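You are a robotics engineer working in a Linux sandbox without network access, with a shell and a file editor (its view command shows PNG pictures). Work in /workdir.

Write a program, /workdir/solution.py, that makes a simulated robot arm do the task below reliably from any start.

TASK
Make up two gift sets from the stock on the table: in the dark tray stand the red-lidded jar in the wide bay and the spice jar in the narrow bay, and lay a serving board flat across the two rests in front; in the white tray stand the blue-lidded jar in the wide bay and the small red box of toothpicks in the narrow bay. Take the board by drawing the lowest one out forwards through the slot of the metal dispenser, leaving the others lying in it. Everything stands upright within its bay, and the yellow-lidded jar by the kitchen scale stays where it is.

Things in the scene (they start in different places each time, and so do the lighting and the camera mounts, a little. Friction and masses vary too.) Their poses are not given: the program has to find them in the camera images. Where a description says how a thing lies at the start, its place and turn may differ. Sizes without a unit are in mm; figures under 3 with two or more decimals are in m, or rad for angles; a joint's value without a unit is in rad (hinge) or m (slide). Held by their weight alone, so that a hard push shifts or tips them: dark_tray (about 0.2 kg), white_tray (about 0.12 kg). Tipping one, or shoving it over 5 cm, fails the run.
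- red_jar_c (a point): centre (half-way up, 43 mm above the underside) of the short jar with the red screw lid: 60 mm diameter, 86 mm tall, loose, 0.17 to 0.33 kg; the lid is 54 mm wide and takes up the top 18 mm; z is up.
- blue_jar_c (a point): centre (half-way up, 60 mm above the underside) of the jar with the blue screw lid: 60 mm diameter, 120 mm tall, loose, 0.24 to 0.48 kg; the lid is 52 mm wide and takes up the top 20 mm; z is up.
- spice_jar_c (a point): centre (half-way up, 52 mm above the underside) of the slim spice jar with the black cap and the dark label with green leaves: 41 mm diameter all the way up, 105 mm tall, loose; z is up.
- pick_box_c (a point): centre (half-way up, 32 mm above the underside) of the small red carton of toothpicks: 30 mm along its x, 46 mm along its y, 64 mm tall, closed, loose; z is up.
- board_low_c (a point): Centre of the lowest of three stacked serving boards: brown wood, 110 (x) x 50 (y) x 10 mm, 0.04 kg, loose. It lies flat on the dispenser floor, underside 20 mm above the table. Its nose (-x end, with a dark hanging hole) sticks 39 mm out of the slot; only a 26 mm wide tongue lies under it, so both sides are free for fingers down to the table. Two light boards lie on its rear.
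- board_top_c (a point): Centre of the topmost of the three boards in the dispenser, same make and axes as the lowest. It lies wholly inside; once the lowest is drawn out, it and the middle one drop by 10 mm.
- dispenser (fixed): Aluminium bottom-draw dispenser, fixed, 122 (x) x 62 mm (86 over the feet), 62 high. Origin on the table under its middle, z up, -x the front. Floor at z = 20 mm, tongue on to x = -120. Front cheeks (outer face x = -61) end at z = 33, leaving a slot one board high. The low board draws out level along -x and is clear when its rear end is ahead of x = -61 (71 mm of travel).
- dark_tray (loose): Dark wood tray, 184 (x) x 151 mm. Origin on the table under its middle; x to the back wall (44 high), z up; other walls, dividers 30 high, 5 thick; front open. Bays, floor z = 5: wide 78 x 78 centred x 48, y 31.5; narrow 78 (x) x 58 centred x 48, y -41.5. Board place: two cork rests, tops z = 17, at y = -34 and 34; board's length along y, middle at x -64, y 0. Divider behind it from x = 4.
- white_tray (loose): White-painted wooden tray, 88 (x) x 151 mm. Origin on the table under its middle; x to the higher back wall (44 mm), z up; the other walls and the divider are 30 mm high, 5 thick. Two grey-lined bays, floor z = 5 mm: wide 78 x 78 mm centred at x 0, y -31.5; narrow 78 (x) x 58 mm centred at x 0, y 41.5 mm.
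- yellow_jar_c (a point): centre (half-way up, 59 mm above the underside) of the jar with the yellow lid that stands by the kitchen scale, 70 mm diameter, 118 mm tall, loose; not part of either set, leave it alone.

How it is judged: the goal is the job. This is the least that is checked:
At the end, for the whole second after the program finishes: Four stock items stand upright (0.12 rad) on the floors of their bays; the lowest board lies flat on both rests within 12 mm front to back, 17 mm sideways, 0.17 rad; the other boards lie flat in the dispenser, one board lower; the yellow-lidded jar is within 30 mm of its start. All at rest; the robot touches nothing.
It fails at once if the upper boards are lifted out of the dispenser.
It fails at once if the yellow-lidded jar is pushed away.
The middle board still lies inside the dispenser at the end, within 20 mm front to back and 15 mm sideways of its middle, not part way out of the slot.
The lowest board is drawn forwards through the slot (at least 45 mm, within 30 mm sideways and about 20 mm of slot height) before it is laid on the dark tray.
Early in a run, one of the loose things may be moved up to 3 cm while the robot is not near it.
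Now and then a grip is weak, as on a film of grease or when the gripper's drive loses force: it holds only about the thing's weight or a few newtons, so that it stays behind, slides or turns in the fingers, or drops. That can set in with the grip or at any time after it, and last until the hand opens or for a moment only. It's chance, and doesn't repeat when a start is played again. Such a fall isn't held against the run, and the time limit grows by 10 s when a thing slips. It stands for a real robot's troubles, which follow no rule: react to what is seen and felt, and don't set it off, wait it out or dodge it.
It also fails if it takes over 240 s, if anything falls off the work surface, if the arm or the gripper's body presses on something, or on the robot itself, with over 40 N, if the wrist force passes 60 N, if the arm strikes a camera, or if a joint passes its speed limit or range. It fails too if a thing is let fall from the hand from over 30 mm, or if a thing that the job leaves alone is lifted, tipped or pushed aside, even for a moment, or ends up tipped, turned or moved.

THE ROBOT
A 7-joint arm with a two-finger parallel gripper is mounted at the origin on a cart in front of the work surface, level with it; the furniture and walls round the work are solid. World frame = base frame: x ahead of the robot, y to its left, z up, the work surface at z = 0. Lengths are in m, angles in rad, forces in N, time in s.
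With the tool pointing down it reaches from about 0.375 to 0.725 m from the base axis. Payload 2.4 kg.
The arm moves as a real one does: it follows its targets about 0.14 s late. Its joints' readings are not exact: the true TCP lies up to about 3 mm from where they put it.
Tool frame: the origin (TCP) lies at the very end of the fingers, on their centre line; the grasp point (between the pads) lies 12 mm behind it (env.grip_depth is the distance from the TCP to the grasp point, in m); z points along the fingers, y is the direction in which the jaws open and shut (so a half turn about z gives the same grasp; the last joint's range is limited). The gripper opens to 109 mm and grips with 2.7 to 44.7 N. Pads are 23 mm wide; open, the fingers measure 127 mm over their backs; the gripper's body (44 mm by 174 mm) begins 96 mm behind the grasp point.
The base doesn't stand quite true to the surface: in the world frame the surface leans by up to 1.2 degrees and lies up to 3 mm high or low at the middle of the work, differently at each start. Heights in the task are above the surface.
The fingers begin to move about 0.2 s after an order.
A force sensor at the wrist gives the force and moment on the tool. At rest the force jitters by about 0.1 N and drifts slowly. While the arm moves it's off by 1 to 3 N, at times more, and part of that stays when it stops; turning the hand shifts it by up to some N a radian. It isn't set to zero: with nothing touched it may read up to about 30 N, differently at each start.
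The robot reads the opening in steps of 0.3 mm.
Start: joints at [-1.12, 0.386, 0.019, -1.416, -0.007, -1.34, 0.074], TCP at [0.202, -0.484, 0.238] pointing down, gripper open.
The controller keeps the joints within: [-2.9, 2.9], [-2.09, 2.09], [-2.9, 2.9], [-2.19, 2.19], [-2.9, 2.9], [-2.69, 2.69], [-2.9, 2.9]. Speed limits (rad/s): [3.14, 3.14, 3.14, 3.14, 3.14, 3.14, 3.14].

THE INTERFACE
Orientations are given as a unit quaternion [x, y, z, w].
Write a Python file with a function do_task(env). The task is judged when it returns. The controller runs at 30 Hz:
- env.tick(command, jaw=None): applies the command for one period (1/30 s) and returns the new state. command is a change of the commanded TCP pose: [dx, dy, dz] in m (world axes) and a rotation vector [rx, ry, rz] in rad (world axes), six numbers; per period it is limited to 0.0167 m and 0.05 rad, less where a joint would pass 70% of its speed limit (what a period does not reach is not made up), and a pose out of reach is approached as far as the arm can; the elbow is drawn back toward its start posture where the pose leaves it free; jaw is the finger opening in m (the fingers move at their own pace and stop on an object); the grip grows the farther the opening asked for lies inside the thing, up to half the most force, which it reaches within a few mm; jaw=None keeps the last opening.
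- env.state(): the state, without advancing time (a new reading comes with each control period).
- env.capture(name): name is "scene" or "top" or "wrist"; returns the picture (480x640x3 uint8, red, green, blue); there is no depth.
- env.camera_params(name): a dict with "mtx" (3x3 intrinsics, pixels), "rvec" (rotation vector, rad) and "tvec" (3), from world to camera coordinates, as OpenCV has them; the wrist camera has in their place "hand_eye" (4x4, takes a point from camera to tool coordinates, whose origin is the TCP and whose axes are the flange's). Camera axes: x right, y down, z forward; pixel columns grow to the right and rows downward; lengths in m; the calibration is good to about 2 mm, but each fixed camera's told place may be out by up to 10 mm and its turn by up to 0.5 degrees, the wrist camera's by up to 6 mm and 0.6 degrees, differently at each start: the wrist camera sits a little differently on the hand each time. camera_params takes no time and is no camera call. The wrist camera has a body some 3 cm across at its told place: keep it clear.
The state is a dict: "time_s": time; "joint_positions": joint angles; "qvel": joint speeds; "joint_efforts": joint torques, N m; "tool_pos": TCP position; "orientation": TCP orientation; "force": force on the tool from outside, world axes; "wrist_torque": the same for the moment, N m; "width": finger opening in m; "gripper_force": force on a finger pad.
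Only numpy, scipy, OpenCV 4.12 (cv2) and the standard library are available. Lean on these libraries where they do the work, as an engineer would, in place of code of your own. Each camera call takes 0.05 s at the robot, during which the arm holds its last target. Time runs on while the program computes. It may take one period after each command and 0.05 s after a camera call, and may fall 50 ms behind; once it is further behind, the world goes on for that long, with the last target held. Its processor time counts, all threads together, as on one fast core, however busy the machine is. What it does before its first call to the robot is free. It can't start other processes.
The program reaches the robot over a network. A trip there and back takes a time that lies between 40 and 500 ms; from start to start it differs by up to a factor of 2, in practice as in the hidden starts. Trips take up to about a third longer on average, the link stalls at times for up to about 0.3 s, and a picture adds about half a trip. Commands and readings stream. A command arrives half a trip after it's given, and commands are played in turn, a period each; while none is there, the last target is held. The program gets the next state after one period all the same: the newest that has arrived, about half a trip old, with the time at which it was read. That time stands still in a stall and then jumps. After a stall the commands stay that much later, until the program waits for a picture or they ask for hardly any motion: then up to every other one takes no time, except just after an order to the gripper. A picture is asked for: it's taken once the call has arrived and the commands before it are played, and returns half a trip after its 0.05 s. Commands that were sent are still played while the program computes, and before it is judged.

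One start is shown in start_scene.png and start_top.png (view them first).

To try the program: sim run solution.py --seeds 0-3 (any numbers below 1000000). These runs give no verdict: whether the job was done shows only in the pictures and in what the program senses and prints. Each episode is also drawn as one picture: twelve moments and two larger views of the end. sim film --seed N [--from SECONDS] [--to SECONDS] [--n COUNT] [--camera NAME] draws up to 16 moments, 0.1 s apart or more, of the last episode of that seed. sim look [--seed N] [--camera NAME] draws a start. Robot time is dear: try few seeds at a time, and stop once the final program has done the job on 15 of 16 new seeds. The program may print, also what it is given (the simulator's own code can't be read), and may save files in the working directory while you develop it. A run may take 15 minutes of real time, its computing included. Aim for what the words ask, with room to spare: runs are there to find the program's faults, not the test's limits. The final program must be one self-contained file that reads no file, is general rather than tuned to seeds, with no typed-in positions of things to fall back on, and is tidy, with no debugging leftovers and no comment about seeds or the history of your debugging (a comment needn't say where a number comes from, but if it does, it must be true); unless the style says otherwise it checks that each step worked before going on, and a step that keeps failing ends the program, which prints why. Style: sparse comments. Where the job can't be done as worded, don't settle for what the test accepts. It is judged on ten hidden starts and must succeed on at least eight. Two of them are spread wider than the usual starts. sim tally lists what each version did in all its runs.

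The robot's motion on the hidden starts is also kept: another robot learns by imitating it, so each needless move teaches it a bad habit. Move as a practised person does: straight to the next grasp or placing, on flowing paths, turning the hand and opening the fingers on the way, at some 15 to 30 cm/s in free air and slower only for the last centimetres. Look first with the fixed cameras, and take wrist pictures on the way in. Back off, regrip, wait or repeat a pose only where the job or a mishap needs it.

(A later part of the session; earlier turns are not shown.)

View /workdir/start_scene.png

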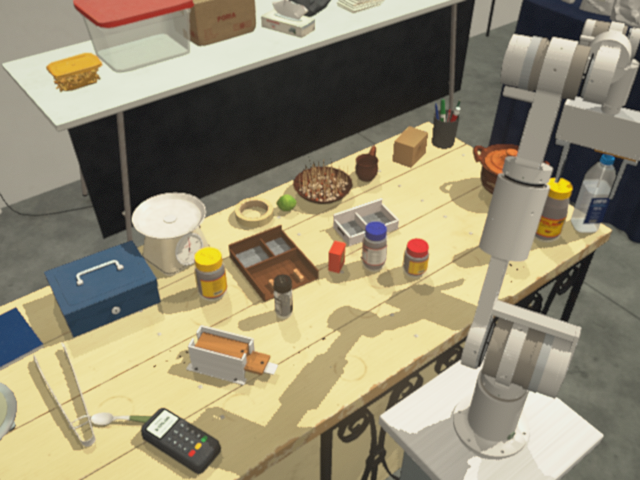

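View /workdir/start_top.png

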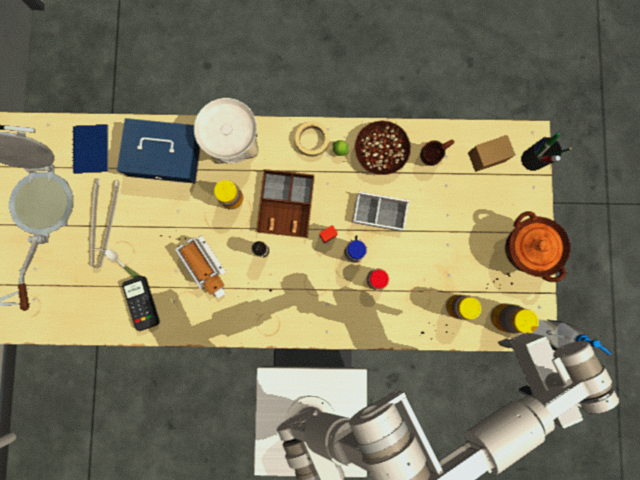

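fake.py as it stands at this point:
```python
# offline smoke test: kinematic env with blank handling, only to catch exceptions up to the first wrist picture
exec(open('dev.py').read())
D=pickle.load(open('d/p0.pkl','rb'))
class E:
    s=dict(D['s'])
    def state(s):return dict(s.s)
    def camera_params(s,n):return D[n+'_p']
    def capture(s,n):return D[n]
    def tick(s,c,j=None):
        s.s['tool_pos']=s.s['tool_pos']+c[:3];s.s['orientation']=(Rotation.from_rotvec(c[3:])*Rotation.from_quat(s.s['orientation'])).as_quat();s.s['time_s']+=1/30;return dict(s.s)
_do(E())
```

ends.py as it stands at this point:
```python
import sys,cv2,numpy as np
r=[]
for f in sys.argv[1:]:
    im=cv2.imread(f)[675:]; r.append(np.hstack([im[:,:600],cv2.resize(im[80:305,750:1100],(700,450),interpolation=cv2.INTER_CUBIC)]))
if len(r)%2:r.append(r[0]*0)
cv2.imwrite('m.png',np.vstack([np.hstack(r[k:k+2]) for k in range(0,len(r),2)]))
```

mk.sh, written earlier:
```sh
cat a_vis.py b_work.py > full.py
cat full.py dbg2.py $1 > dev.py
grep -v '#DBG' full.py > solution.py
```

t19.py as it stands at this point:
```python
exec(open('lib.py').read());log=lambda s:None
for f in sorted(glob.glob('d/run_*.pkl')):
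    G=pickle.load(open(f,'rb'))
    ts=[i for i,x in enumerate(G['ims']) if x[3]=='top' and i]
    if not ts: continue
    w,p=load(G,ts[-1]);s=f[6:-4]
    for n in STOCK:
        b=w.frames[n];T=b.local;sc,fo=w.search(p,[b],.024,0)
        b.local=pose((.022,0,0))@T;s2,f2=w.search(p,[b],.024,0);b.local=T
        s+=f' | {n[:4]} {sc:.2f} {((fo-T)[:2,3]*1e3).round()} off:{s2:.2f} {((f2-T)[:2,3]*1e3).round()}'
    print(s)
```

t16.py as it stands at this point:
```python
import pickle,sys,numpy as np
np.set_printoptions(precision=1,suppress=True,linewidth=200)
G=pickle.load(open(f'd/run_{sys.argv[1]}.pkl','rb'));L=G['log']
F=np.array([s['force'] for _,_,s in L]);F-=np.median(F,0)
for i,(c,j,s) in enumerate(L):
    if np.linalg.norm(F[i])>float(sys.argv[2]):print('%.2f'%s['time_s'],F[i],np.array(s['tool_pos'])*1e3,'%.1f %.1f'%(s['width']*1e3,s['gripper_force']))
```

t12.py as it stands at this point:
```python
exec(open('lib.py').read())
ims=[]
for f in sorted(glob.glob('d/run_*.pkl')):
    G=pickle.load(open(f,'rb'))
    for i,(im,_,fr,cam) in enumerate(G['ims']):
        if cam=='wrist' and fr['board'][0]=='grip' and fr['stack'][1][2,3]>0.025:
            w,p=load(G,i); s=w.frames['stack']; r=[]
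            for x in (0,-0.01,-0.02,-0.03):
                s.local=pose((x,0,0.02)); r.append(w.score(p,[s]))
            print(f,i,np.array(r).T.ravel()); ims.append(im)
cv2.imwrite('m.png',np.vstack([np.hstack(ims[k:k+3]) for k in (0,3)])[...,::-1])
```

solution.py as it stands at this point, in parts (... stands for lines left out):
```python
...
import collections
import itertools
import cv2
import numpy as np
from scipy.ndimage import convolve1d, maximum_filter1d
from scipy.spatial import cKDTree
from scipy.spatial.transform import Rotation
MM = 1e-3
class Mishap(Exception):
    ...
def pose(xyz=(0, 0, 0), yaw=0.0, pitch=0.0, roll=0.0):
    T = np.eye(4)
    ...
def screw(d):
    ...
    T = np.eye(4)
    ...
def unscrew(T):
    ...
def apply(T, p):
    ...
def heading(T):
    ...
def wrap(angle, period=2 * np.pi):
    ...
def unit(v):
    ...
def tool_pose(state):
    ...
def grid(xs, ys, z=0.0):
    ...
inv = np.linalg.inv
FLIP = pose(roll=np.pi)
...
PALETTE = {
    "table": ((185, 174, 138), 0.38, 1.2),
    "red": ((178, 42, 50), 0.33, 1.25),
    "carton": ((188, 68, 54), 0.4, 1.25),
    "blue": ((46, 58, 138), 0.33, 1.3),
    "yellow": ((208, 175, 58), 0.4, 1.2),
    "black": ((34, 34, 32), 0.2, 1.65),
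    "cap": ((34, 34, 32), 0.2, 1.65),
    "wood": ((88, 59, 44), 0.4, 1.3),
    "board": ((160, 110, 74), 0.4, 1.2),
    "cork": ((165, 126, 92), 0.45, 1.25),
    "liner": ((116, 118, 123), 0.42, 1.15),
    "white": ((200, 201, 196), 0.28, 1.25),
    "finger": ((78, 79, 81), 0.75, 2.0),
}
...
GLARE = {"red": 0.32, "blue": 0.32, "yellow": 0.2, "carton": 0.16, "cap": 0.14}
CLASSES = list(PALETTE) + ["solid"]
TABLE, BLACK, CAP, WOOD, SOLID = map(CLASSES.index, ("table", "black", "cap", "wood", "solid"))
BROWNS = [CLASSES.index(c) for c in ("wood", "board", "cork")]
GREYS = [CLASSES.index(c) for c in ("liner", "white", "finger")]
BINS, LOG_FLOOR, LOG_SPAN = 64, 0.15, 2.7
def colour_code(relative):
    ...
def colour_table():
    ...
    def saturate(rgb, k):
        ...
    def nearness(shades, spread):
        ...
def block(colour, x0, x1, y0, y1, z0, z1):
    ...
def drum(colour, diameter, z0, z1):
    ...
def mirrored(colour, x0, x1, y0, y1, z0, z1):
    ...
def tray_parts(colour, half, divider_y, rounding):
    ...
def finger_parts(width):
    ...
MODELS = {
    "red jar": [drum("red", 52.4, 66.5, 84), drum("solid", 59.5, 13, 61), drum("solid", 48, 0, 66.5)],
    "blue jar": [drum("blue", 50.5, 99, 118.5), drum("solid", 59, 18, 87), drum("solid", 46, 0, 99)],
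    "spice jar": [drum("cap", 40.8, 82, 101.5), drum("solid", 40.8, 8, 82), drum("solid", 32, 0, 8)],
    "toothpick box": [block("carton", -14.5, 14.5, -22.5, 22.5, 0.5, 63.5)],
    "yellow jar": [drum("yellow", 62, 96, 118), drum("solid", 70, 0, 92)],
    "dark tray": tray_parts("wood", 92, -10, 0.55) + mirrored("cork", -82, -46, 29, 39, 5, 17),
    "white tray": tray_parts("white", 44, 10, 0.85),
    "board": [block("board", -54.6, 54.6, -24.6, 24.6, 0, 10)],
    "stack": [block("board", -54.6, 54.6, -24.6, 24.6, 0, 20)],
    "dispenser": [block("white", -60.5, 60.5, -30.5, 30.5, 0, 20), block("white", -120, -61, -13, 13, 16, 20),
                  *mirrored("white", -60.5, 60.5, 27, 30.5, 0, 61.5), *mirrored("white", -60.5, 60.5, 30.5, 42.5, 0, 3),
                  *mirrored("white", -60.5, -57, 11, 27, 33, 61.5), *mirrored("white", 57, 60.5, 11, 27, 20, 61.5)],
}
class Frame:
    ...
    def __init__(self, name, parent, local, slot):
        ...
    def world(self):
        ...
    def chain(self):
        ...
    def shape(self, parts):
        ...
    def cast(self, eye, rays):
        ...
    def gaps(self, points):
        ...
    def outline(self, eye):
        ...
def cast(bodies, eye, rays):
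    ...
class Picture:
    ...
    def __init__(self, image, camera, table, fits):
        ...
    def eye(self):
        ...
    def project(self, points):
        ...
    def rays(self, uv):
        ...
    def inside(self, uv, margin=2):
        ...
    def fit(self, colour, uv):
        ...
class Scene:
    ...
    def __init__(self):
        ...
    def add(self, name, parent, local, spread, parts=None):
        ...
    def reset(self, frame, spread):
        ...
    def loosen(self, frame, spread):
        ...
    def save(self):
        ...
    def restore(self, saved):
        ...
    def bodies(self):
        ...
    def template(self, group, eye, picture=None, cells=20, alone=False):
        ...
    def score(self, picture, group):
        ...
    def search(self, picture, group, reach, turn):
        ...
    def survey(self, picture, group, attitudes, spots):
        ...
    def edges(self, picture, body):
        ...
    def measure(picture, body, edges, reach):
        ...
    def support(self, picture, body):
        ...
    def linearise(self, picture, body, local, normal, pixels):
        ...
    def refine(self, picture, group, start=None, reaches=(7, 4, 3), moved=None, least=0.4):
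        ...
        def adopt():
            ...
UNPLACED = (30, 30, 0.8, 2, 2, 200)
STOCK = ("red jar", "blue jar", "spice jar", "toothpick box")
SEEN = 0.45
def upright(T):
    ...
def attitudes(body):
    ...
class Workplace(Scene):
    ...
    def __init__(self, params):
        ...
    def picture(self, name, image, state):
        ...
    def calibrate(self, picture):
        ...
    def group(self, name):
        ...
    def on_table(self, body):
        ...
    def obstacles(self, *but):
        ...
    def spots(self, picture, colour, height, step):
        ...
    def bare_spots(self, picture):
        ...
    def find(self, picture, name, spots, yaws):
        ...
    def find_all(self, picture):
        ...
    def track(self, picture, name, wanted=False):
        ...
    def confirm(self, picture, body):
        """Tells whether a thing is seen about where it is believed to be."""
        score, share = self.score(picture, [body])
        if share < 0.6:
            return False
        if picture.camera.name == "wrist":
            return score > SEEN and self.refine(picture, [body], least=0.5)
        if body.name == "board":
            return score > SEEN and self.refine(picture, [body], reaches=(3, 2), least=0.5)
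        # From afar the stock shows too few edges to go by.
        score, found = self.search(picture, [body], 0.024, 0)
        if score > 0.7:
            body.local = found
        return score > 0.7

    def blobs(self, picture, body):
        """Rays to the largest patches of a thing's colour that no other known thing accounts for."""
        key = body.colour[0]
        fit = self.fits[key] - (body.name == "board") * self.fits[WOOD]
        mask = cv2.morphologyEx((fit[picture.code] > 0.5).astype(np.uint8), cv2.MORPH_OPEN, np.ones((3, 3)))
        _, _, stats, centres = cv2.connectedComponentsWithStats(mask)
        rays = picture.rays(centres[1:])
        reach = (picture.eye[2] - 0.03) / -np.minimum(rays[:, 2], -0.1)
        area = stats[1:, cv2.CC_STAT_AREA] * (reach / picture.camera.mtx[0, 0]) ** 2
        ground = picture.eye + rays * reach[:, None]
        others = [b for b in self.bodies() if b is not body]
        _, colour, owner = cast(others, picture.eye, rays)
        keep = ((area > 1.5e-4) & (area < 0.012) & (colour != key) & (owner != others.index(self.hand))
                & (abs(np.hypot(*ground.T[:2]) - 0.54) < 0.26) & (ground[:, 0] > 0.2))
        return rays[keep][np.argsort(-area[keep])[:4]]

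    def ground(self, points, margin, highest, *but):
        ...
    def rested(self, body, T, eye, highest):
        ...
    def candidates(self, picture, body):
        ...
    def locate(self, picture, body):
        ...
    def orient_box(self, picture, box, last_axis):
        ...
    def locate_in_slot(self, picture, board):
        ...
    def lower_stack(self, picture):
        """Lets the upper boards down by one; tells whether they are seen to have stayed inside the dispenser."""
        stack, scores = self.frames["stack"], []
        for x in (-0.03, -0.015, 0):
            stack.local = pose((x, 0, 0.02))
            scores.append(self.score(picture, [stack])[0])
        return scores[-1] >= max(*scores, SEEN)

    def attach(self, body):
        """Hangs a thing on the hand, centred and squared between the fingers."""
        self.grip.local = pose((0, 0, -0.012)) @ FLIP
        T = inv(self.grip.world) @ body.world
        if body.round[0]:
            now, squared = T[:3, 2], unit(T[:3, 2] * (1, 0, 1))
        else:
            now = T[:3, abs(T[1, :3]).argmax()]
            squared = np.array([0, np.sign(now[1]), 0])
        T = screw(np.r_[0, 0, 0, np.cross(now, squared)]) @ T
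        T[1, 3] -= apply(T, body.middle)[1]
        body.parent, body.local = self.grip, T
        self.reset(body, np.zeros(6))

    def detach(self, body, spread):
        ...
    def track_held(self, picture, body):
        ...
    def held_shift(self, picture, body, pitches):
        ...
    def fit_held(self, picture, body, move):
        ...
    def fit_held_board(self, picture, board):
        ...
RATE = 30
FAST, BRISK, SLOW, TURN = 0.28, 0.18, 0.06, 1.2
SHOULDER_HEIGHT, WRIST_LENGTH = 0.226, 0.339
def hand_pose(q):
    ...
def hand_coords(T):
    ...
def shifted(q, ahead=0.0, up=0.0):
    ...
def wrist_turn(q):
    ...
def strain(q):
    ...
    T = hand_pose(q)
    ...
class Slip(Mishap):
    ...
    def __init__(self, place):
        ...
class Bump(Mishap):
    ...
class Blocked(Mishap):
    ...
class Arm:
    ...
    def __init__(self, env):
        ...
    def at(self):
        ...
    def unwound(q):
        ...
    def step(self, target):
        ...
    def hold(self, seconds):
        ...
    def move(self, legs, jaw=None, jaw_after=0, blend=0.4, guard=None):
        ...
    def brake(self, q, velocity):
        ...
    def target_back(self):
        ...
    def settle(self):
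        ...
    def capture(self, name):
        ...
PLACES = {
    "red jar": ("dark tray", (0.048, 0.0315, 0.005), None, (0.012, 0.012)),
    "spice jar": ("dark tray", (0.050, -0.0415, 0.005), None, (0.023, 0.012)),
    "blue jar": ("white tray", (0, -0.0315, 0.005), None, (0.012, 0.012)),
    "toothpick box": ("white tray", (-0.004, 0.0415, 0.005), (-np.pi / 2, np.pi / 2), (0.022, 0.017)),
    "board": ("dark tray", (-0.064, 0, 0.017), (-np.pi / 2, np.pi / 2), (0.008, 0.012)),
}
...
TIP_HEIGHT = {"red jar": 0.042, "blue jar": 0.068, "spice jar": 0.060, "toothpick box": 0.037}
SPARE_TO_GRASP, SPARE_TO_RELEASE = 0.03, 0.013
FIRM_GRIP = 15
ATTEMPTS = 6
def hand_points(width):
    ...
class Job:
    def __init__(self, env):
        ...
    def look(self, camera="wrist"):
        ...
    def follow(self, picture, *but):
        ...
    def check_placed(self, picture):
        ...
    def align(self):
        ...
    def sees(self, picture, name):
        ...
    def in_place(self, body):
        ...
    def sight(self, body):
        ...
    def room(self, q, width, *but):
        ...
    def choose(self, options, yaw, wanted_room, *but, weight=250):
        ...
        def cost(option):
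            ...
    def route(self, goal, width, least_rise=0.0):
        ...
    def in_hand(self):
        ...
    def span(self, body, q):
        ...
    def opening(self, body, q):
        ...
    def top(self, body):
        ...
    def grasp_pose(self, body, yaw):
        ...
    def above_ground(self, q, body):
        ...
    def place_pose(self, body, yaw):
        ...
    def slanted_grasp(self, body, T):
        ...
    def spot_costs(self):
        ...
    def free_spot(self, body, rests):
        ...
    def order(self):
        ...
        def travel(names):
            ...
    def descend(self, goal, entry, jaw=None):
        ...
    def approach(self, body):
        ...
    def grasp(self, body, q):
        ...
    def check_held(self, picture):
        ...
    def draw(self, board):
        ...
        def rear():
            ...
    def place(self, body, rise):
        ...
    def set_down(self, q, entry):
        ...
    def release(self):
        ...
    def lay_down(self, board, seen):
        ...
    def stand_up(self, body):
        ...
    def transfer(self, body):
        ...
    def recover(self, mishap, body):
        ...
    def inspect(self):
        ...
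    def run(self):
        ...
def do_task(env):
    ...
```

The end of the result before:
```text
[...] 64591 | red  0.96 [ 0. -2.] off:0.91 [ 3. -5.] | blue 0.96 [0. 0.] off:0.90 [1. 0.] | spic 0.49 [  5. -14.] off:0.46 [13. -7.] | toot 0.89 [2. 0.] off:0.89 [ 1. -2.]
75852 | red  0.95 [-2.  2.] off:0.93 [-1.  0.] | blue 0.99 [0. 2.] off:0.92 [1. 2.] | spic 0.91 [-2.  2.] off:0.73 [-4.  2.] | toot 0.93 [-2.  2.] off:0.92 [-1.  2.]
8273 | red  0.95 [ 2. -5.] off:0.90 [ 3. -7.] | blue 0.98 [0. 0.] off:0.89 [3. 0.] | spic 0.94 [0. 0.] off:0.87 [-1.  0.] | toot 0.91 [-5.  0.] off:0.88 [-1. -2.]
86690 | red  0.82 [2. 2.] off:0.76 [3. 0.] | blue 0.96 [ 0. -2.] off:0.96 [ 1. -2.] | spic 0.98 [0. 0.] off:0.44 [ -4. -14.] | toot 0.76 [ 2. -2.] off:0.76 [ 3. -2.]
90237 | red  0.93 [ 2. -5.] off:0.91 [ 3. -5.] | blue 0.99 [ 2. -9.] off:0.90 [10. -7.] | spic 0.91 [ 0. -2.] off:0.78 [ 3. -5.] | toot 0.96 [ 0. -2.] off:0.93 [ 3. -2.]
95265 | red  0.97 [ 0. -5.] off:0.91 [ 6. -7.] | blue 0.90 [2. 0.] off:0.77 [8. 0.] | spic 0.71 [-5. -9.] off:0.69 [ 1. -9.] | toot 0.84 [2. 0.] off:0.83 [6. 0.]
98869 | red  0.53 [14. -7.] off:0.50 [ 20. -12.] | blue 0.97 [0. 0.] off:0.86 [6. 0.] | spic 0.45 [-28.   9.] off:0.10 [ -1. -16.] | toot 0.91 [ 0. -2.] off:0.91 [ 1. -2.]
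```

```bash
cd /workdir; cat > t19.py <<'E'
exec(open('lib.py').read());log=lambda s:None
for f in sorted(glob.glob('d/run_*.pkl')):
    G=pickle.load(open(f,'rb'))
    ts=[i for i,x in enumerate(G['ims']) if x[3]=='top' and i]
    if not ts: continue
    w,p=load(G,ts[-1]);s=f[6:-4]
    for n in STOCK:
        b=w.frames[n];T=b.local;s0,sh=w.score(p,[b]);sc,fo=w.search(p,[b],.018,0);t=w.frames[PLACES[n][0]];st,ft=w.search(p,[t],.008,0)
        s+=f' | {n[:4]} {s0:.2f} {sc:.2f} {((fo-T)[:2,3]*1e3).round()} {((ft-t.local)[:2,3]*1e3).round()}' if sh>.6 else ' | hidden'
    print(s)
E
python3 t19.py
```

```text
16687 | red  0.91 0.98 [ 2. -6.] [ 0. -5.] | blue 0.94 0.97 [2. 0.] [3. 3.] | spic 0.66 0.76 [-2. -4.] [ 0. -5.] | toot 0.79 0.85 [8. 2.] [3. 3.]
29606 | red  0.86 0.95 [ 6. -2.] [ 3. -3.] | blue 0.83 0.93 [ 0. -4.] [ 0. -5.] | hidden | toot 0.72 0.80 [ 0. -4.] [ 0. -5.]
45656 | red  0.51 0.55 [12.  0.] [0. 3.] | blue 0.93 0.93 [0. 0.] [ 0. -3.] | hidden | toot 0.84 0.88 [ 2. -2.] [ 0. -3.]
51818 | red  0.48 0.58 [12. -2.] [3. 0.] | blue 0.86 0.94 [ 0. -2.] [ 0. -5.] | hidden | toot 0.81 0.91 [ 0. -6.] [ 0. -5.]
52818 | red  0.67 0.78 [4. 4.] [-3.  0.] | blue 0.96 0.96 [0. 0.] [3. 0.] | hidden | toot 0.70 0.76 [6. 0.] [3. 0.]
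589 | hidden | blue 0.95 0.95 [0. 0.] [ 3. -3.] | spic 0.86 0.91 [-4.  0.] [0. 0.] | toot 0.79 0.81 [ 0. -2.] [ 3. -3.]
63223 | red  0.95 0.97 [ 0. -2.] [ 0. -3.] | blue 0.98 0.98 [-2. -2.] [0. 0.] | spic 0.35 0.50 [ 12. -24.] [ 0. -3.] | toot 0.88 0.88 [0. 0.] [0. 0.]
64591 | red  0.95 0.96 [ 2. -2.] [0. 0.] | blue 0.96 0.96 [0. 0.] [ 0. -3.] | spic 0.44 0.50 [ 12. -18.] [0. 0.] | toot 0.89 0.90 [ 0. -2.] [ 0. -3.]
75852 | red  0.92 0.95 [-4. -2.] [0. 0.] | blue 0.98 0.99 [0. 2.] [-3.  3.] | spic 0.88 0.93 [-4.  2.] [0. 0.] | toot 0.89 0.92 [-4.  2.] [-3.  3.]
8273 | red  0.90 0.95 [ 2. -4.] [ 3. -5.] | blue 0.98 0.98 [0. 0.] [-3. -3.] | spic 0.94 0.95 [ 0. -2.] [ 3. -5.] | toot 0.88 0.92 [-2. -2.] [-3. -3.]
86690 | red  0.78 0.82 [4. 2.] [ 3. -3.] | blue 0.93 0.96 [ 0. -2.] [ 0. -3.] | hidden | toot 0.74 0.75 [ 4. -2.] [ 0. -3.]
90237 | red  0.91 0.93 [ 0. -2.] [ 0. -3.] | blue 0.80 0.98 [ 4. -4.] [ 3. -3.] | spic 0.76 0.91 [ 0. -2.] [ 0. -3.] | toot 0.92 0.96 [ 2. -2.] [ 3. -3.]
95265 | red  0.90 0.97 [ 2. -4.] [ 0. -3.] | blue 0.88 0.92 [2. 0.] [3. 0.] | spic 0.55 0.70 [-4. -8.] [ 0. -3.] | toot 0.83 0.83 [0. 0.] [3. 0.]
98869 | red  0.45 0.52 [12. -8.] [0. 0.] | blue 0.97 0.97 [0. 2.] [0. 0.] | hidden | toot 0.90 0.91 [ 0. -2.] [0. 0.]
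```

```bash
cd /workdir; python3 - <<'E'
s=open('b_work.py').read()
a=s.index('        if share < 0.6:\n');b=s.index('    def blobs(')
s=s[:a]+'''        if share < 0.6 or score < SEEN:
            return False
        if picture.camera.name == "wrist":
            return self.refine(picture, [body], least=0.5)
        # From afar the stock shows few edges, so a close match of colours will do as well.
        return body.name in STOCK and score > 0.7 or self.refine(picture, [body], reaches=(3, 2), least=0.5)

'''+s[b:]
open('b_work.py','w').write(s)
E
sh mk.sh; awk 'length>120' solution.py; python3 -m pyflakes solution.py; python3 fake.py | tail -1; sim run solution.py --seeds 114-119
```

```text
Stopped: the toothpick box is not in place after 6 tries
seed 114: ran (53.24 s, 2.45 s of it while the program computed)
  peaks (forces smoothed over 0.04 s; joint_speed as a share of its limit): {'wrist_N': 8.55, 'joint_speed': 0.39}
  printed:
    Stopped: the upper boards were not seen to stay inside the dispenser
seed 115: ran (55.94 s, 2.43 s of it while the program computed)
  peaks (forces smoothed over 0.04 s; joint_speed as a share of its limit): {'wrist_N': 5.65, 'joint_speed': 0.41}
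  printed:
    Both gift sets are made up.
seed 116: ran (48.49 s, 2.12 s of it while the program computed)
  peaks (forces smoothed over 0.04 s; joint_speed as a share of its limit): {'wrist_N': 5.7, 'joint_speed': 0.5}
  printed:
    Both gift sets are made up.
seed 117: ran (50.36 s, 1.86 s of it while the program computed)
  peaks (forces smoothed over 0.04 s; joint_speed as a share of its limit): {'wrist_N': 7.29, 'joint_speed': 0.48}
  printed:
    Both gift sets are made up.
seed 118: ran (54.95 s, 2.38 s of it while the program computed)
  peaks (forces smoothed over 0.04 s; joint_speed as a share of its limit): {'wrist_N': 5.51, 'joint_speed': 0.37}
  printed:
    Trouble with the red jar: it slipped out of the fingers
    Both gift sets are made up.
seed 119: ran (55.71 s, 2.56 s of it while the program computed)
  peaks (forces smoothed over 0.04 s; joint_speed as a share of its limit): {'wrist_N': 8.3, 'joint_speed': 0.47}
  printed:
    Trouble with the board: it slipped out of the fingers
    Both gift sets are made up.
seed 114 drawn, picture: /workdir/pics/film_48_114.png
seed 115 drawn, picture: /workdir/pics/film_48_115.png
seed 116 drawn, picture: /workdir/pics/film_48_116.png
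seed 117 drawn, picture: /workdir/pics/film_48_117.png
seed 118 drawn, picture: /workdir/pics/film_48_118.png
seed 119 drawn, picture: /workdir/pics/film_48_119.png
6 run
```

```bash
cd /workdir; python3 ends.py pics/film_48_1*.png; sim film --seed 114 --from 41 --to 47 --n 12 --camera wrist
```

View /workdir/m.png

```text
picture: /workdir/pics/part_2_114.png
```

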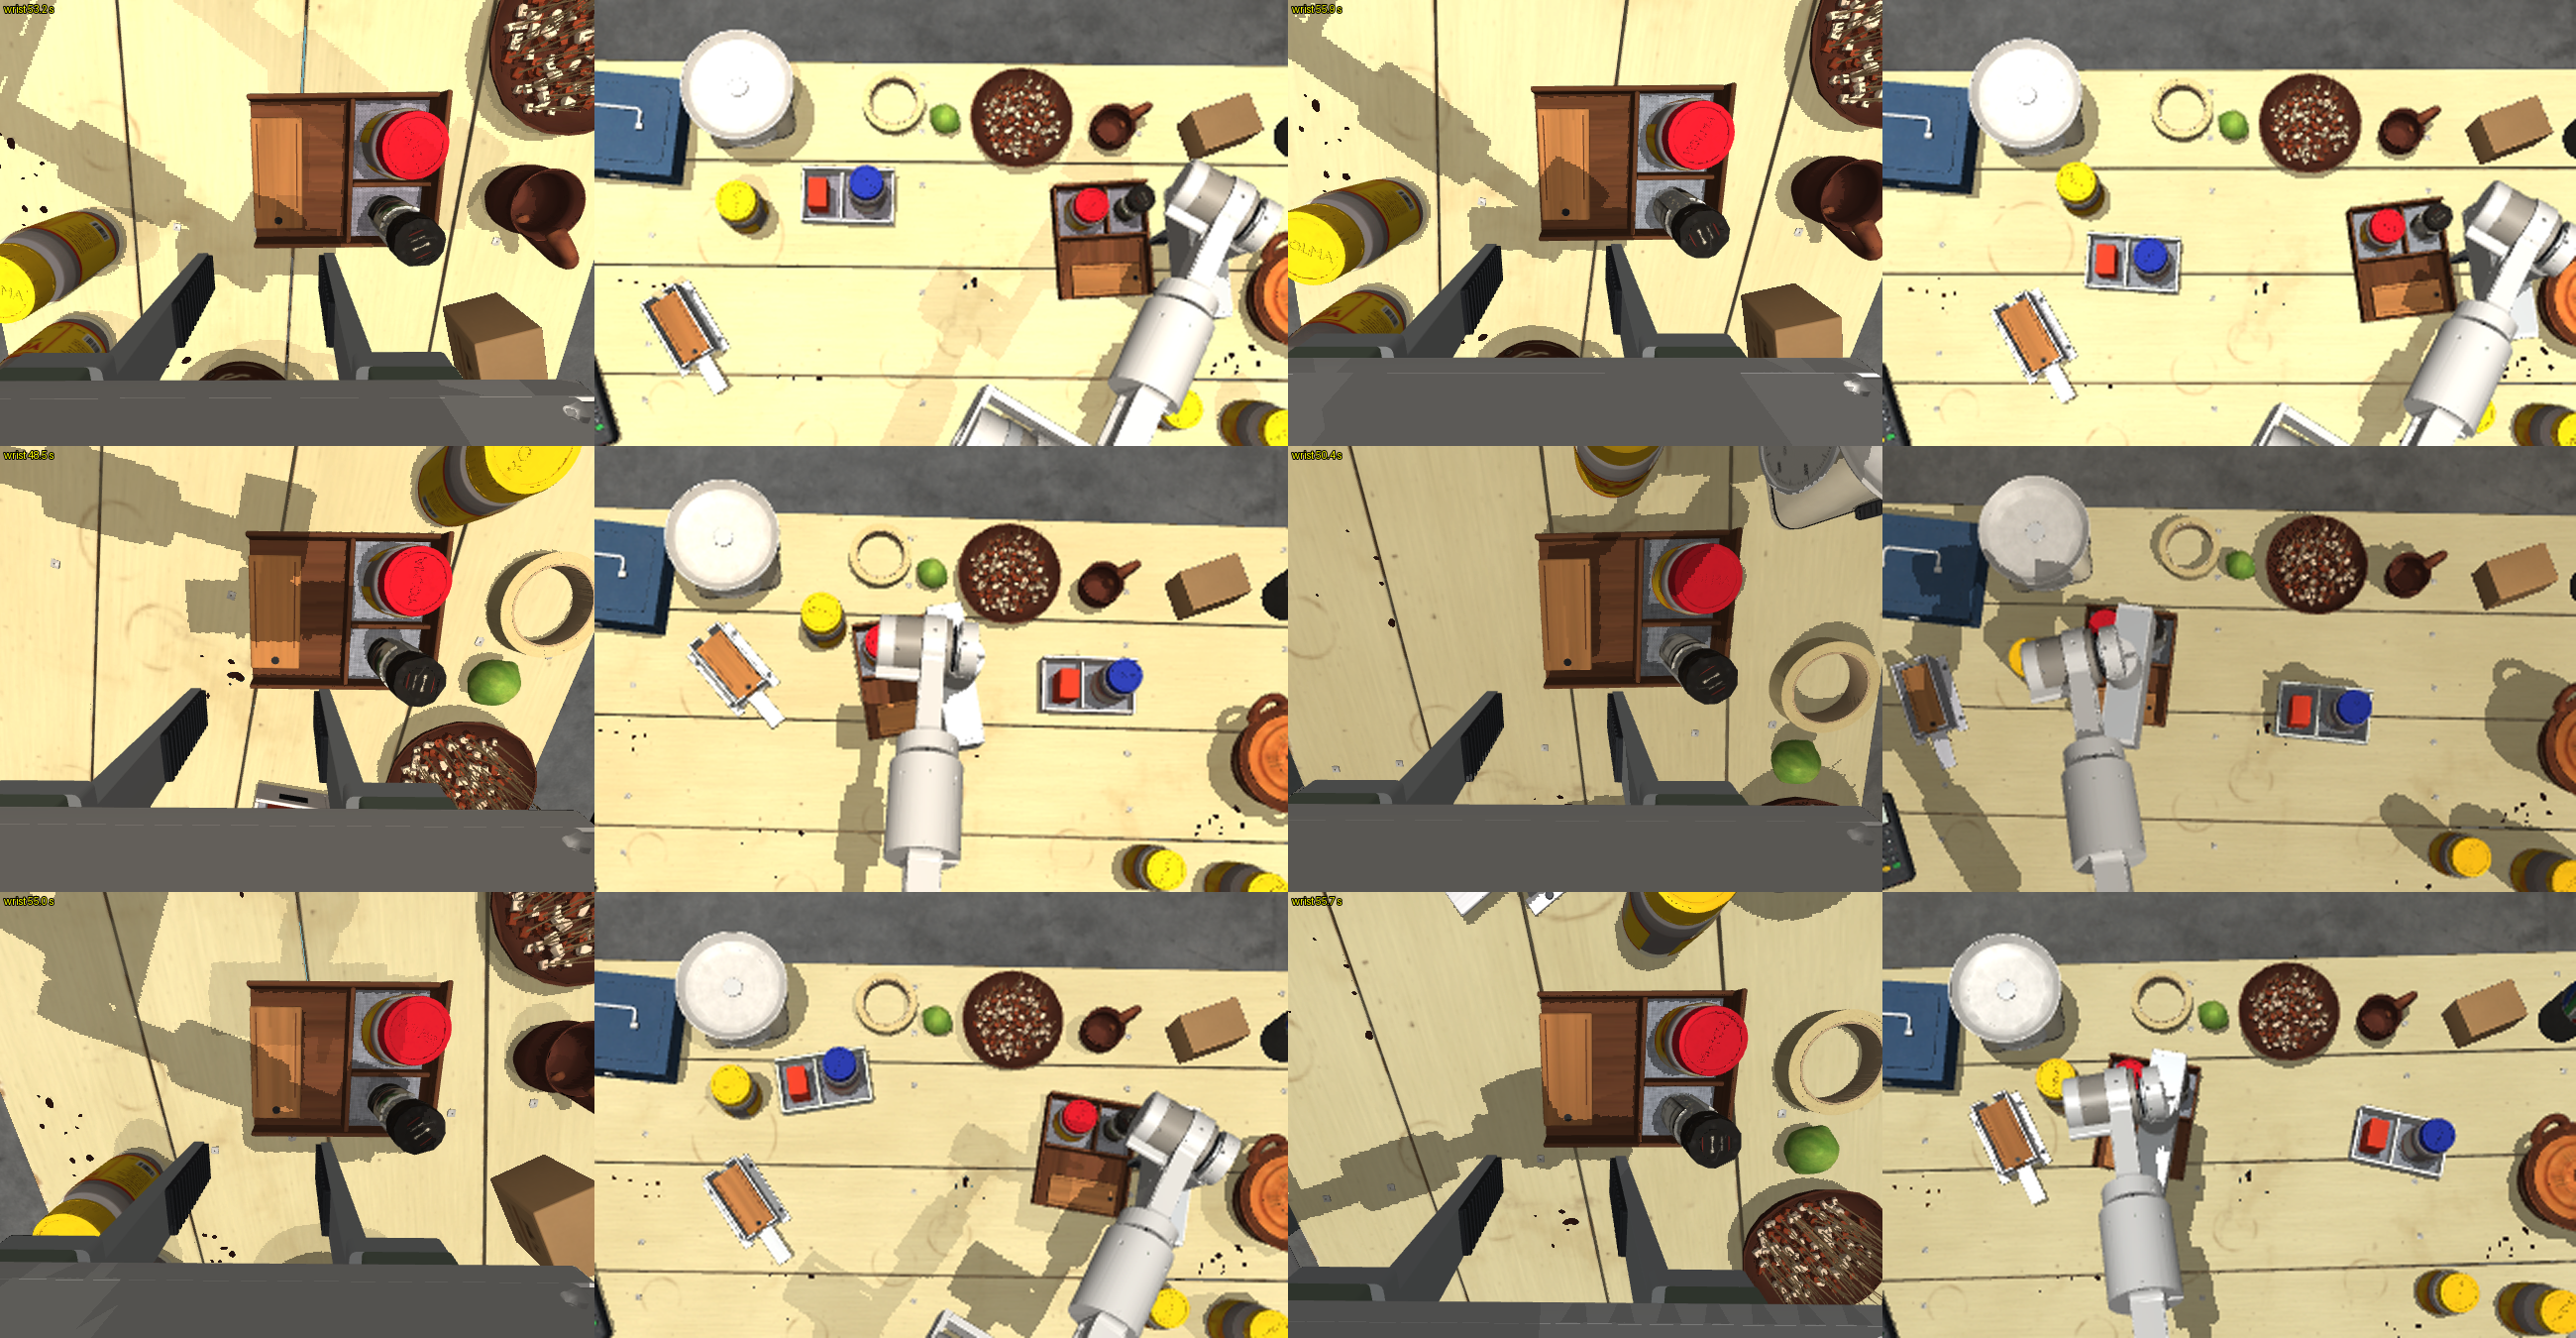

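```bash
cd /workdir; sim run dev.py --seeds 114 > o.txt; cat o.txt|cut -c1-130; K=$(grep dump o.txt|awk '{print $2}'); cat > t20.py <<'E'
exec(open('lib.py').read());exec(open('dbg.py').read())
G=pickle.load(open(f'd/run_{sys.argv[1]}.pkl','rb'));o=[];o2=[]
for i in (0,9,10,11):
    w,p=load(G,i);s=w.frames['stack'];print(np.percentile(p.smooth.reshape(-1,3),[50,75,90],axis=0))
    if i==10:
        for x in (0,-.015,-.03): s.local=pose((x,0,.02));print(w.score(p,[s]))
        print(p.smooth[20:50:10,290],p.smooth[200,290])
    o.append(p.image[...,::-1]);o2.append(cv2.cvtColor((w.fits[CLASSES.index('board')][p.code]*255).astype(np.uint8),8))
cv2.imwrite('m.png',np.vstack([np.hstack(o),np.hstack(o2)]))
E
python3 t20.py $K
```

View /workdir/m.png

```text
seed 114: ran (52.69 s, 2.01 s of it while the program computed)
  peaks (forces smoothed over 0.04 s; joint_speed as a share of its limit): {'wrist_N': 7.32, 'joint_speed': 0.39}
  printed:
       0.0 find dark tray 0.89 0.70 [ 0.59 -0.34] 0.07
       0.0 find white tray 0.88 0.78 [0.66 0.07] -0.01
       0.0 find dispenser 0.77 0.68 [0.44 0.34] 0.60
       0.0 find red jar 0.89 0.70 [ 0.5  -0.07] -0.00
       0.0 find blue jar 0.94 0.69 [0.46 0.22] -0.00
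       0.0 find spice jar 0.80 0.52 [ 0.32 -0.31] -0.00
       0.0 find toothpick box 0.85 0.63 [ 0.44 -0.21] 0.73
       0.0 find yellow jar 0 0.65 0.46 [0.63 0.24] 0.00
       0.0 find yellow jar 1 0.72 0.41 [ 0.32 -0.43] -0.01
       0.0 find yellow jar 2 0.79 0.23 [ 0.29 -0.59] 0.00
       0.0 find yellow jar 3 0.11 0.09 [ 0.77 -0.06] 0.00
       0.0 121 bare spots
       3.6    track toothpick box 0.84 jump [9.33 7.  ]
       3.6       moved False agree 1.00 at [ 444.48 -207.21   -0.04] 0.717
       3.6    track red jar 0.92 jump [0. 0.]
       3.6       moved False agree 0.89 at [506.64 -69.58   0.11] 0.024
       6.2 grip red jar width 58.3 force 22.4 q [ 0.51 -0.07  0.04  0.05  0.    0.  ]
       8.1    held red jar fit [1.03 0.01 1.64 1.27 2.07 0.  ] agree 0.94 score 0.96 sup 0.00
       8.1    track dark tray 0.88 jump [4.67 4.67]
       8.1       moved False agree 1.00 at [ 598.36 -332.35   -0.  ] 0.067
       9.9 place red jar q [ 0.64 -0.3   0.05  0.07 -0.   -0.  ]
      12.3    track toothpick box 0.69 jump [2.33 4.67]
      12.3       moved False agree 1.00 at [ 446.55 -204.71   -0.22] 0.727
      12.3    track yellow jar 1 0.80 jump [-4.67  0.  ]
      12.3       moved False agree 0.71 at [ 328.3  -424.46    0.  ] -0.005
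      12.3    track spice jar 0.86 jump [0. 0.]
      12.3       moved False agree 0.82 at [ 326.65 -306.87    0.01] 0.002
      14.8 grip spice jar width 40.4 force 22.4 q [ 0.33 -0.31  0.06  0.07  0.    0.  ]
      16.8    held spice jar fit [ 1.35 -0.    1.14  0.05 -1.14 -0.01] agree 0.58 score 0.90 sup 0.00
      16.8    track dark tray 0.91 jump [-2.33 -4.67]
      16.8       moved False agree 0.96 at [ 597.85 -333.99    0.22] 0.065
      16.8    in_place red jar [-1.74 -2.32  0.05] tilt 0.007 yaw -0.030
      18.8 place spice jar q [ 0.65 -0.37  0.07  0.07  0.    0.  ]
      21.1    track toothpick box 0.92 jump [ 0.   -2.33]
      21.1       moved False agree 1.00 at [ 446.55 -205.34   -0.47] 0.722
      23.5 grip toothpick box width 29.8 force 22.3 q [ 0.45 -0.21  0.04  5.43  0.    0.  ]
      25.6    held toothpick box fit [-0.46  0.25 -0.79 -2.49 -5.3  -1.  ] agree 1.00 score 0.97 sup 0.00
      25.6    track white tray 0.89 jump [-2.33  0.  ]
      25.6       moved False agree 1.00 at [668.02  79.45   0.31] -0.022
      27.5 place toothpick box q [ 0.67  0.12  0.04 -0.02  0.01  0.  ]
      29.7    track dispenser 0.88 jump [ 4.67 -4.67]
      29.7       moved False agree 0.93 at [451.69 342.24  -0.05] 0.569
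      29.7    track blue jar 0.89 jump [25.67  2.33]
      29.7       moved True agree 0.95 at [496.4  228.63   0.11] -0.004
      32.4 grip blue jar width 58.5 force 22.4 q [ 0.5   0.23  0.07 -0.03  0.    0.  ]
      34.2    held blue jar fit [ 0.4   0.27  0.28  1.13 10.53 -0.01] agree 0.82 score 0.93 sup 0.00
      34.2    track white tray 0.90 jump [0.   2.33]
      34.2       moved False agree 1.00 at [667.86  80.16   0.53] -0.019
      34.2    in_place toothpick box [ 0.99 -0.73 -0.43] tilt 0.004 yaw 1.568
      36.1 place blue jar q [ 0.67  0.05  0.07 -0.02 -0.01 -0.  ]
      38.8    track dispenser 0.89 jump [ 0.   -2.33]
      38.8       moved False agree 0.94 at [452.35 341.59   0.13] 0.567
      41.1 grip board width 49.7 force 22.3 q [0.38 0.3  0.02 0.57 0.   0.  ]
      42.5    held board fit [  0.68   0.    -0.43   0.36 -25.48  -0.6 ] agree 0.96 score 0.83 sup 0.94
      46.5    held board fit [ 0.01  0.21 -0.86  0.29 26.04  6.34] agree 0.94 score 0.92 sup 0.91
      46.5    track dark tray 0.88 jump [-2.33  2.33]
      46.5       moved False agree 0.99 at [ 597.6  -332.23   -0.19] 0.063
      46.5    in_place spice jar [ 1.01 -2.57  1.76] tilt 0.015 yaw -0.060
      48.1 place board q [ 0.54 -0.38  0.02  1.63 -0.    0.  ]
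      49.7    in_place board [-0.65  0.36 -0.24] tilt 0.002 yaw 1.569
      50.6    in_place blue jar [ 0.1  -0.09  0.15] tilt 0.000 yaw 0.023
    Both gift sets are made up.
    dump 43025
seed 114 drawn, picture: /workdir/pics/film_49_114.png
1 run
[[ 72.94  73.19  71.15]
 [204.27 205.89 149.34]
 [206.89 209.76 157.65]]
[[183.69 171.93 133.36]
 [188.38 187.98 145.09]
 [189.82 190.53 148.36]]
[[193.39 180.97 140.59]
 [197.02 197.27 153.29]
 [198.42 199.08 155.95]]
(np.float64(0.7251241545555955), np.float64(0.2757009345794392))
(np.float64(0.5645892399692138), np.float64(0.39069767441860465))
(np.float64(0.6805205225393286), np.float64(0.5215311004784688))
[[170.87 114.6   74.08]
 [169.43 114.87  74.26]
 [170.79 114.85  75.54]] [148.56 100.59  65.31]
[[172.37 127.04  98.33]
 [230.64 229.92 185.69]
 [232.61 232.59 192.28]]
```

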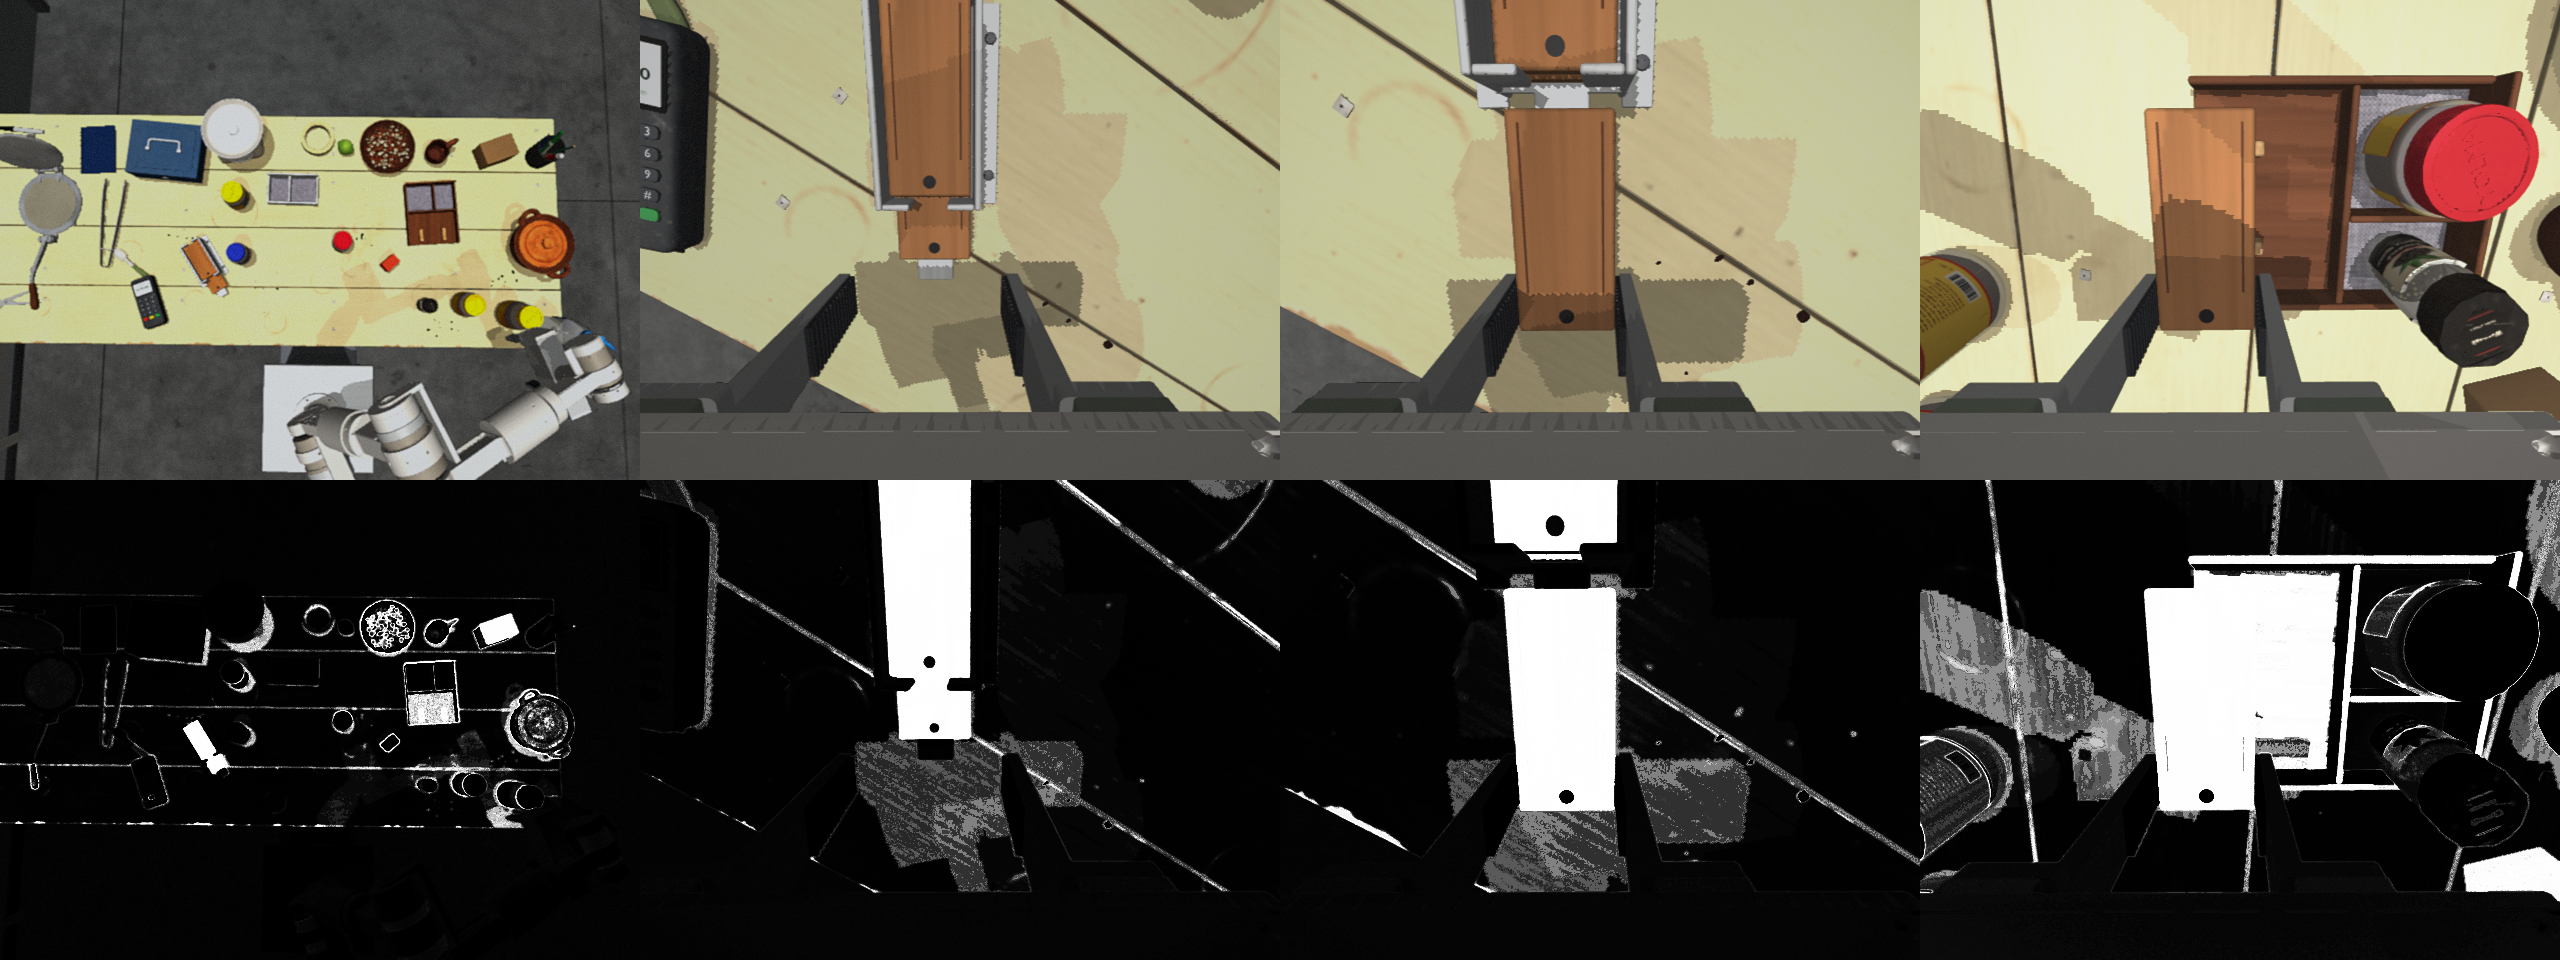

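```bash
cd /workdir; python3 - <<'E'
s=open('b_work.py').read()
a=s.index('        stack, scores = self.frames["stack"], []');b=s.index('    def attach(')
s=s[:a]+'''        stack = self.frames["stack"]
        stack.local = pose((-0.012, 0, 0.02))
        jutting = self.score(picture, [stack])[0]
        stack.local = pose((0, 0, 0.02))
        return self.score(picture, [stack])[0] > max(jutting, SEEN)

'''+s[b:]
open('b_work.py','w').write(s)
E
sh mk.sh; sed -i 's/(0,-0.01,-0.02,-0.03)/(0,-0.012)/; s/print(f,i,np.array(r).T.ravel())/print(f,i,np.array(r)[:,0],w.lower_stack(p))/' t12.py; python3 t12.py; awk 'length>120' solution.py; python3 -m pyflakes solution.py; grep -n '#' solution.py; sim run solution.py --seeds 120-127
```

```text
d/run_16687.pkl 10 [0.86 0.6 ] True
d/run_29606.pkl 12 [0.85 0.56] True
d/run_41802.pkl 2 [0.92 0.66] True
d/run_41802.pkl 3 [0.89 0.64] True
d/run_41802.pkl 4 [0.95 0.68] True
d/run_43025.pkl 10 [0.73 0.53] True
d/run_45656.pkl 10 [0.85 0.64] True
d/run_51818.pkl 10 [0.83 0.56] True
d/run_52818.pkl 10 [0.77 0.55] True
d/run_589.pkl 28 [0.89 0.63] True
d/run_61495.pkl 11 [0.78 0.49] True
d/run_63223.pkl 11 [0.85 0.52] True
d/run_64591.pkl 10 [0.65 0.44] True
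d/run_75852.pkl 11 [0.82 0.57] True
d/run_77184.pkl 10 [0.84 0.66] True
d/run_7918.pkl 10 [0.88 0.68] True
d/run_8273.pkl 12 [0.7  0.47] True
d/run_86690.pkl 12 [0.91 0.71] True
d/run_90237.pkl 10 [0.88 0.56] True
d/run_95265.pkl 10 [0.85 0.53] True
d/run_98869.pkl 13 [0.87 0.57] True
18:# ---------------------------------------------------------------- geometry
67:# ---------------------------------------------------------------- colours
69:# RGB in full light, and the range of shading that is accepted.
85:# The most glare that a glossy face adds, as a share of the table top's brightness.
127:# ---------------------------------------------------------------- models
162:# Sizes are as the cameras see them, a little under the true ones because edges are rounded.
163:# The first part's colour tells a thing from its surroundings.
310:# ---------------------------------------------------------------- estimation
432:        # Glare on the cap looks like the glass below it, so its edges go by plain black.
448:        # Only the named colour counts next to a jar's body, which may have any.
453:        # Light wood in shadow looks like dark wood in the light, so those are told by the step in brightness.
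641:        # Every yellow lid marks a tall jar to keep clear of.
676:        # From afar the stock shows few edges, so a close match of colours will do as well.
806:        # Things slide down, not up, so a rise is doubted, and not believed at all from a middling fit.
851:# ---------------------------------------------------------------- motion
978:# ---------------------------------------------------------------- the job
980:# Tray, place in it, the yaws that fit there (None for any) and the play in x and y.
988:# Height of the fingertips above a standing thing's underside.
1014:    # ---- seeing
1083:    # ---- planning
1216:    # ---- doing
1396:            # Going straight up this far frees the fingers, should the thing stay behind.
seed 120: ran (54.34 s, 1.8 s of it while the program computed)
  peaks (forces smoothed over 0.04 s; joint_speed as a share of its limit): {'wrist_N': 5.93, 'joint_speed': 0.44}
  printed:
    Both gift sets are made up.
seed 121: ran (54.26 s, 2.67 s of it while the program computed)
  peaks (forces smoothed over 0.04 s; joint_speed as a share of its limit): {'wrist_N': 7.47, 'joint_speed': 0.45}
  printed:
    Trouble with the board: it slipped out of the fingers
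    Both gift sets are made up.
seed 122: ran (53.99 s, 3.03 s of it while the program computed)
  peaks (forces smoothed over 0.04 s; joint_speed as a share of its limit): {'wrist_N': 5.42, 'joint_speed': 0.47}
  printed:
    Trouble with the blue jar: it slipped out of the fingers
    Both gift sets are made up.
seed 123: ran (51.7 s, 2.14 s of it while the program computed)
  peaks (forces smoothed over 0.04 s; joint_speed as a share of its limit): {'wrist_N': 5.99, 'joint_speed': 0.31}
  printed:
    Both gift sets are made up.
seed 124: ran (53.73 s, 2.61 s of it while the program computed)
  peaks (forces smoothed over 0.04 s; joint_speed as a share of its limit): {'wrist_N': 5.95, 'joint_speed': 0.48}
  printed:
    Both gift sets are made up.
seed 125: ran (52.62 s, 1.84 s of it while the program computed)
  peaks (forces smoothed over 0.04 s; joint_speed as a share of its limit): {'wrist_N': 8.55, 'joint_speed': 0.42}
  printed:
    Both gift sets are made up.
seed 126: ran (67.7 s, 3.5 s of it while the program computed)
  peaks (forces smoothed over 0.04 s; joint_speed as a share of its limit): {'wrist_N': 8.81, 'joint_speed': 0.49}
  printed:
    Trouble with the red jar: it slipped out of the fingers
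    Trouble with the spice jar: it slipped out of the fingers
    Both gift sets are made up.
seed 127: ran (52.63 s, 2.63 s of it while the program computed)
  peaks (forces smoothed over 0.04 s; joint_speed as a share of its limit): {'wrist_N': 6.39, 'joint_speed': 0.45}
  printed:
    Both gift sets are made up.
seed 120 drawn, picture: /workdir/pics/film_57_120.png
seed 121 drawn, picture: /workdir/pics/film_57_121.png
seed 122 drawn, picture: /workdir/pics/film_57_122.png
seed 123 drawn, picture: /workdir/pics/film_57_123.png
seed 124 drawn, picture: /workdir/pics/film_57_124.png
seed 125 drawn, picture: /workdir/pics/film_57_125.png
seed 126 drawn, picture: /workdir/pics/film_57_126.png
seed 127 drawn, picture: /workdir/pics/film_57_127.png
8 run
```

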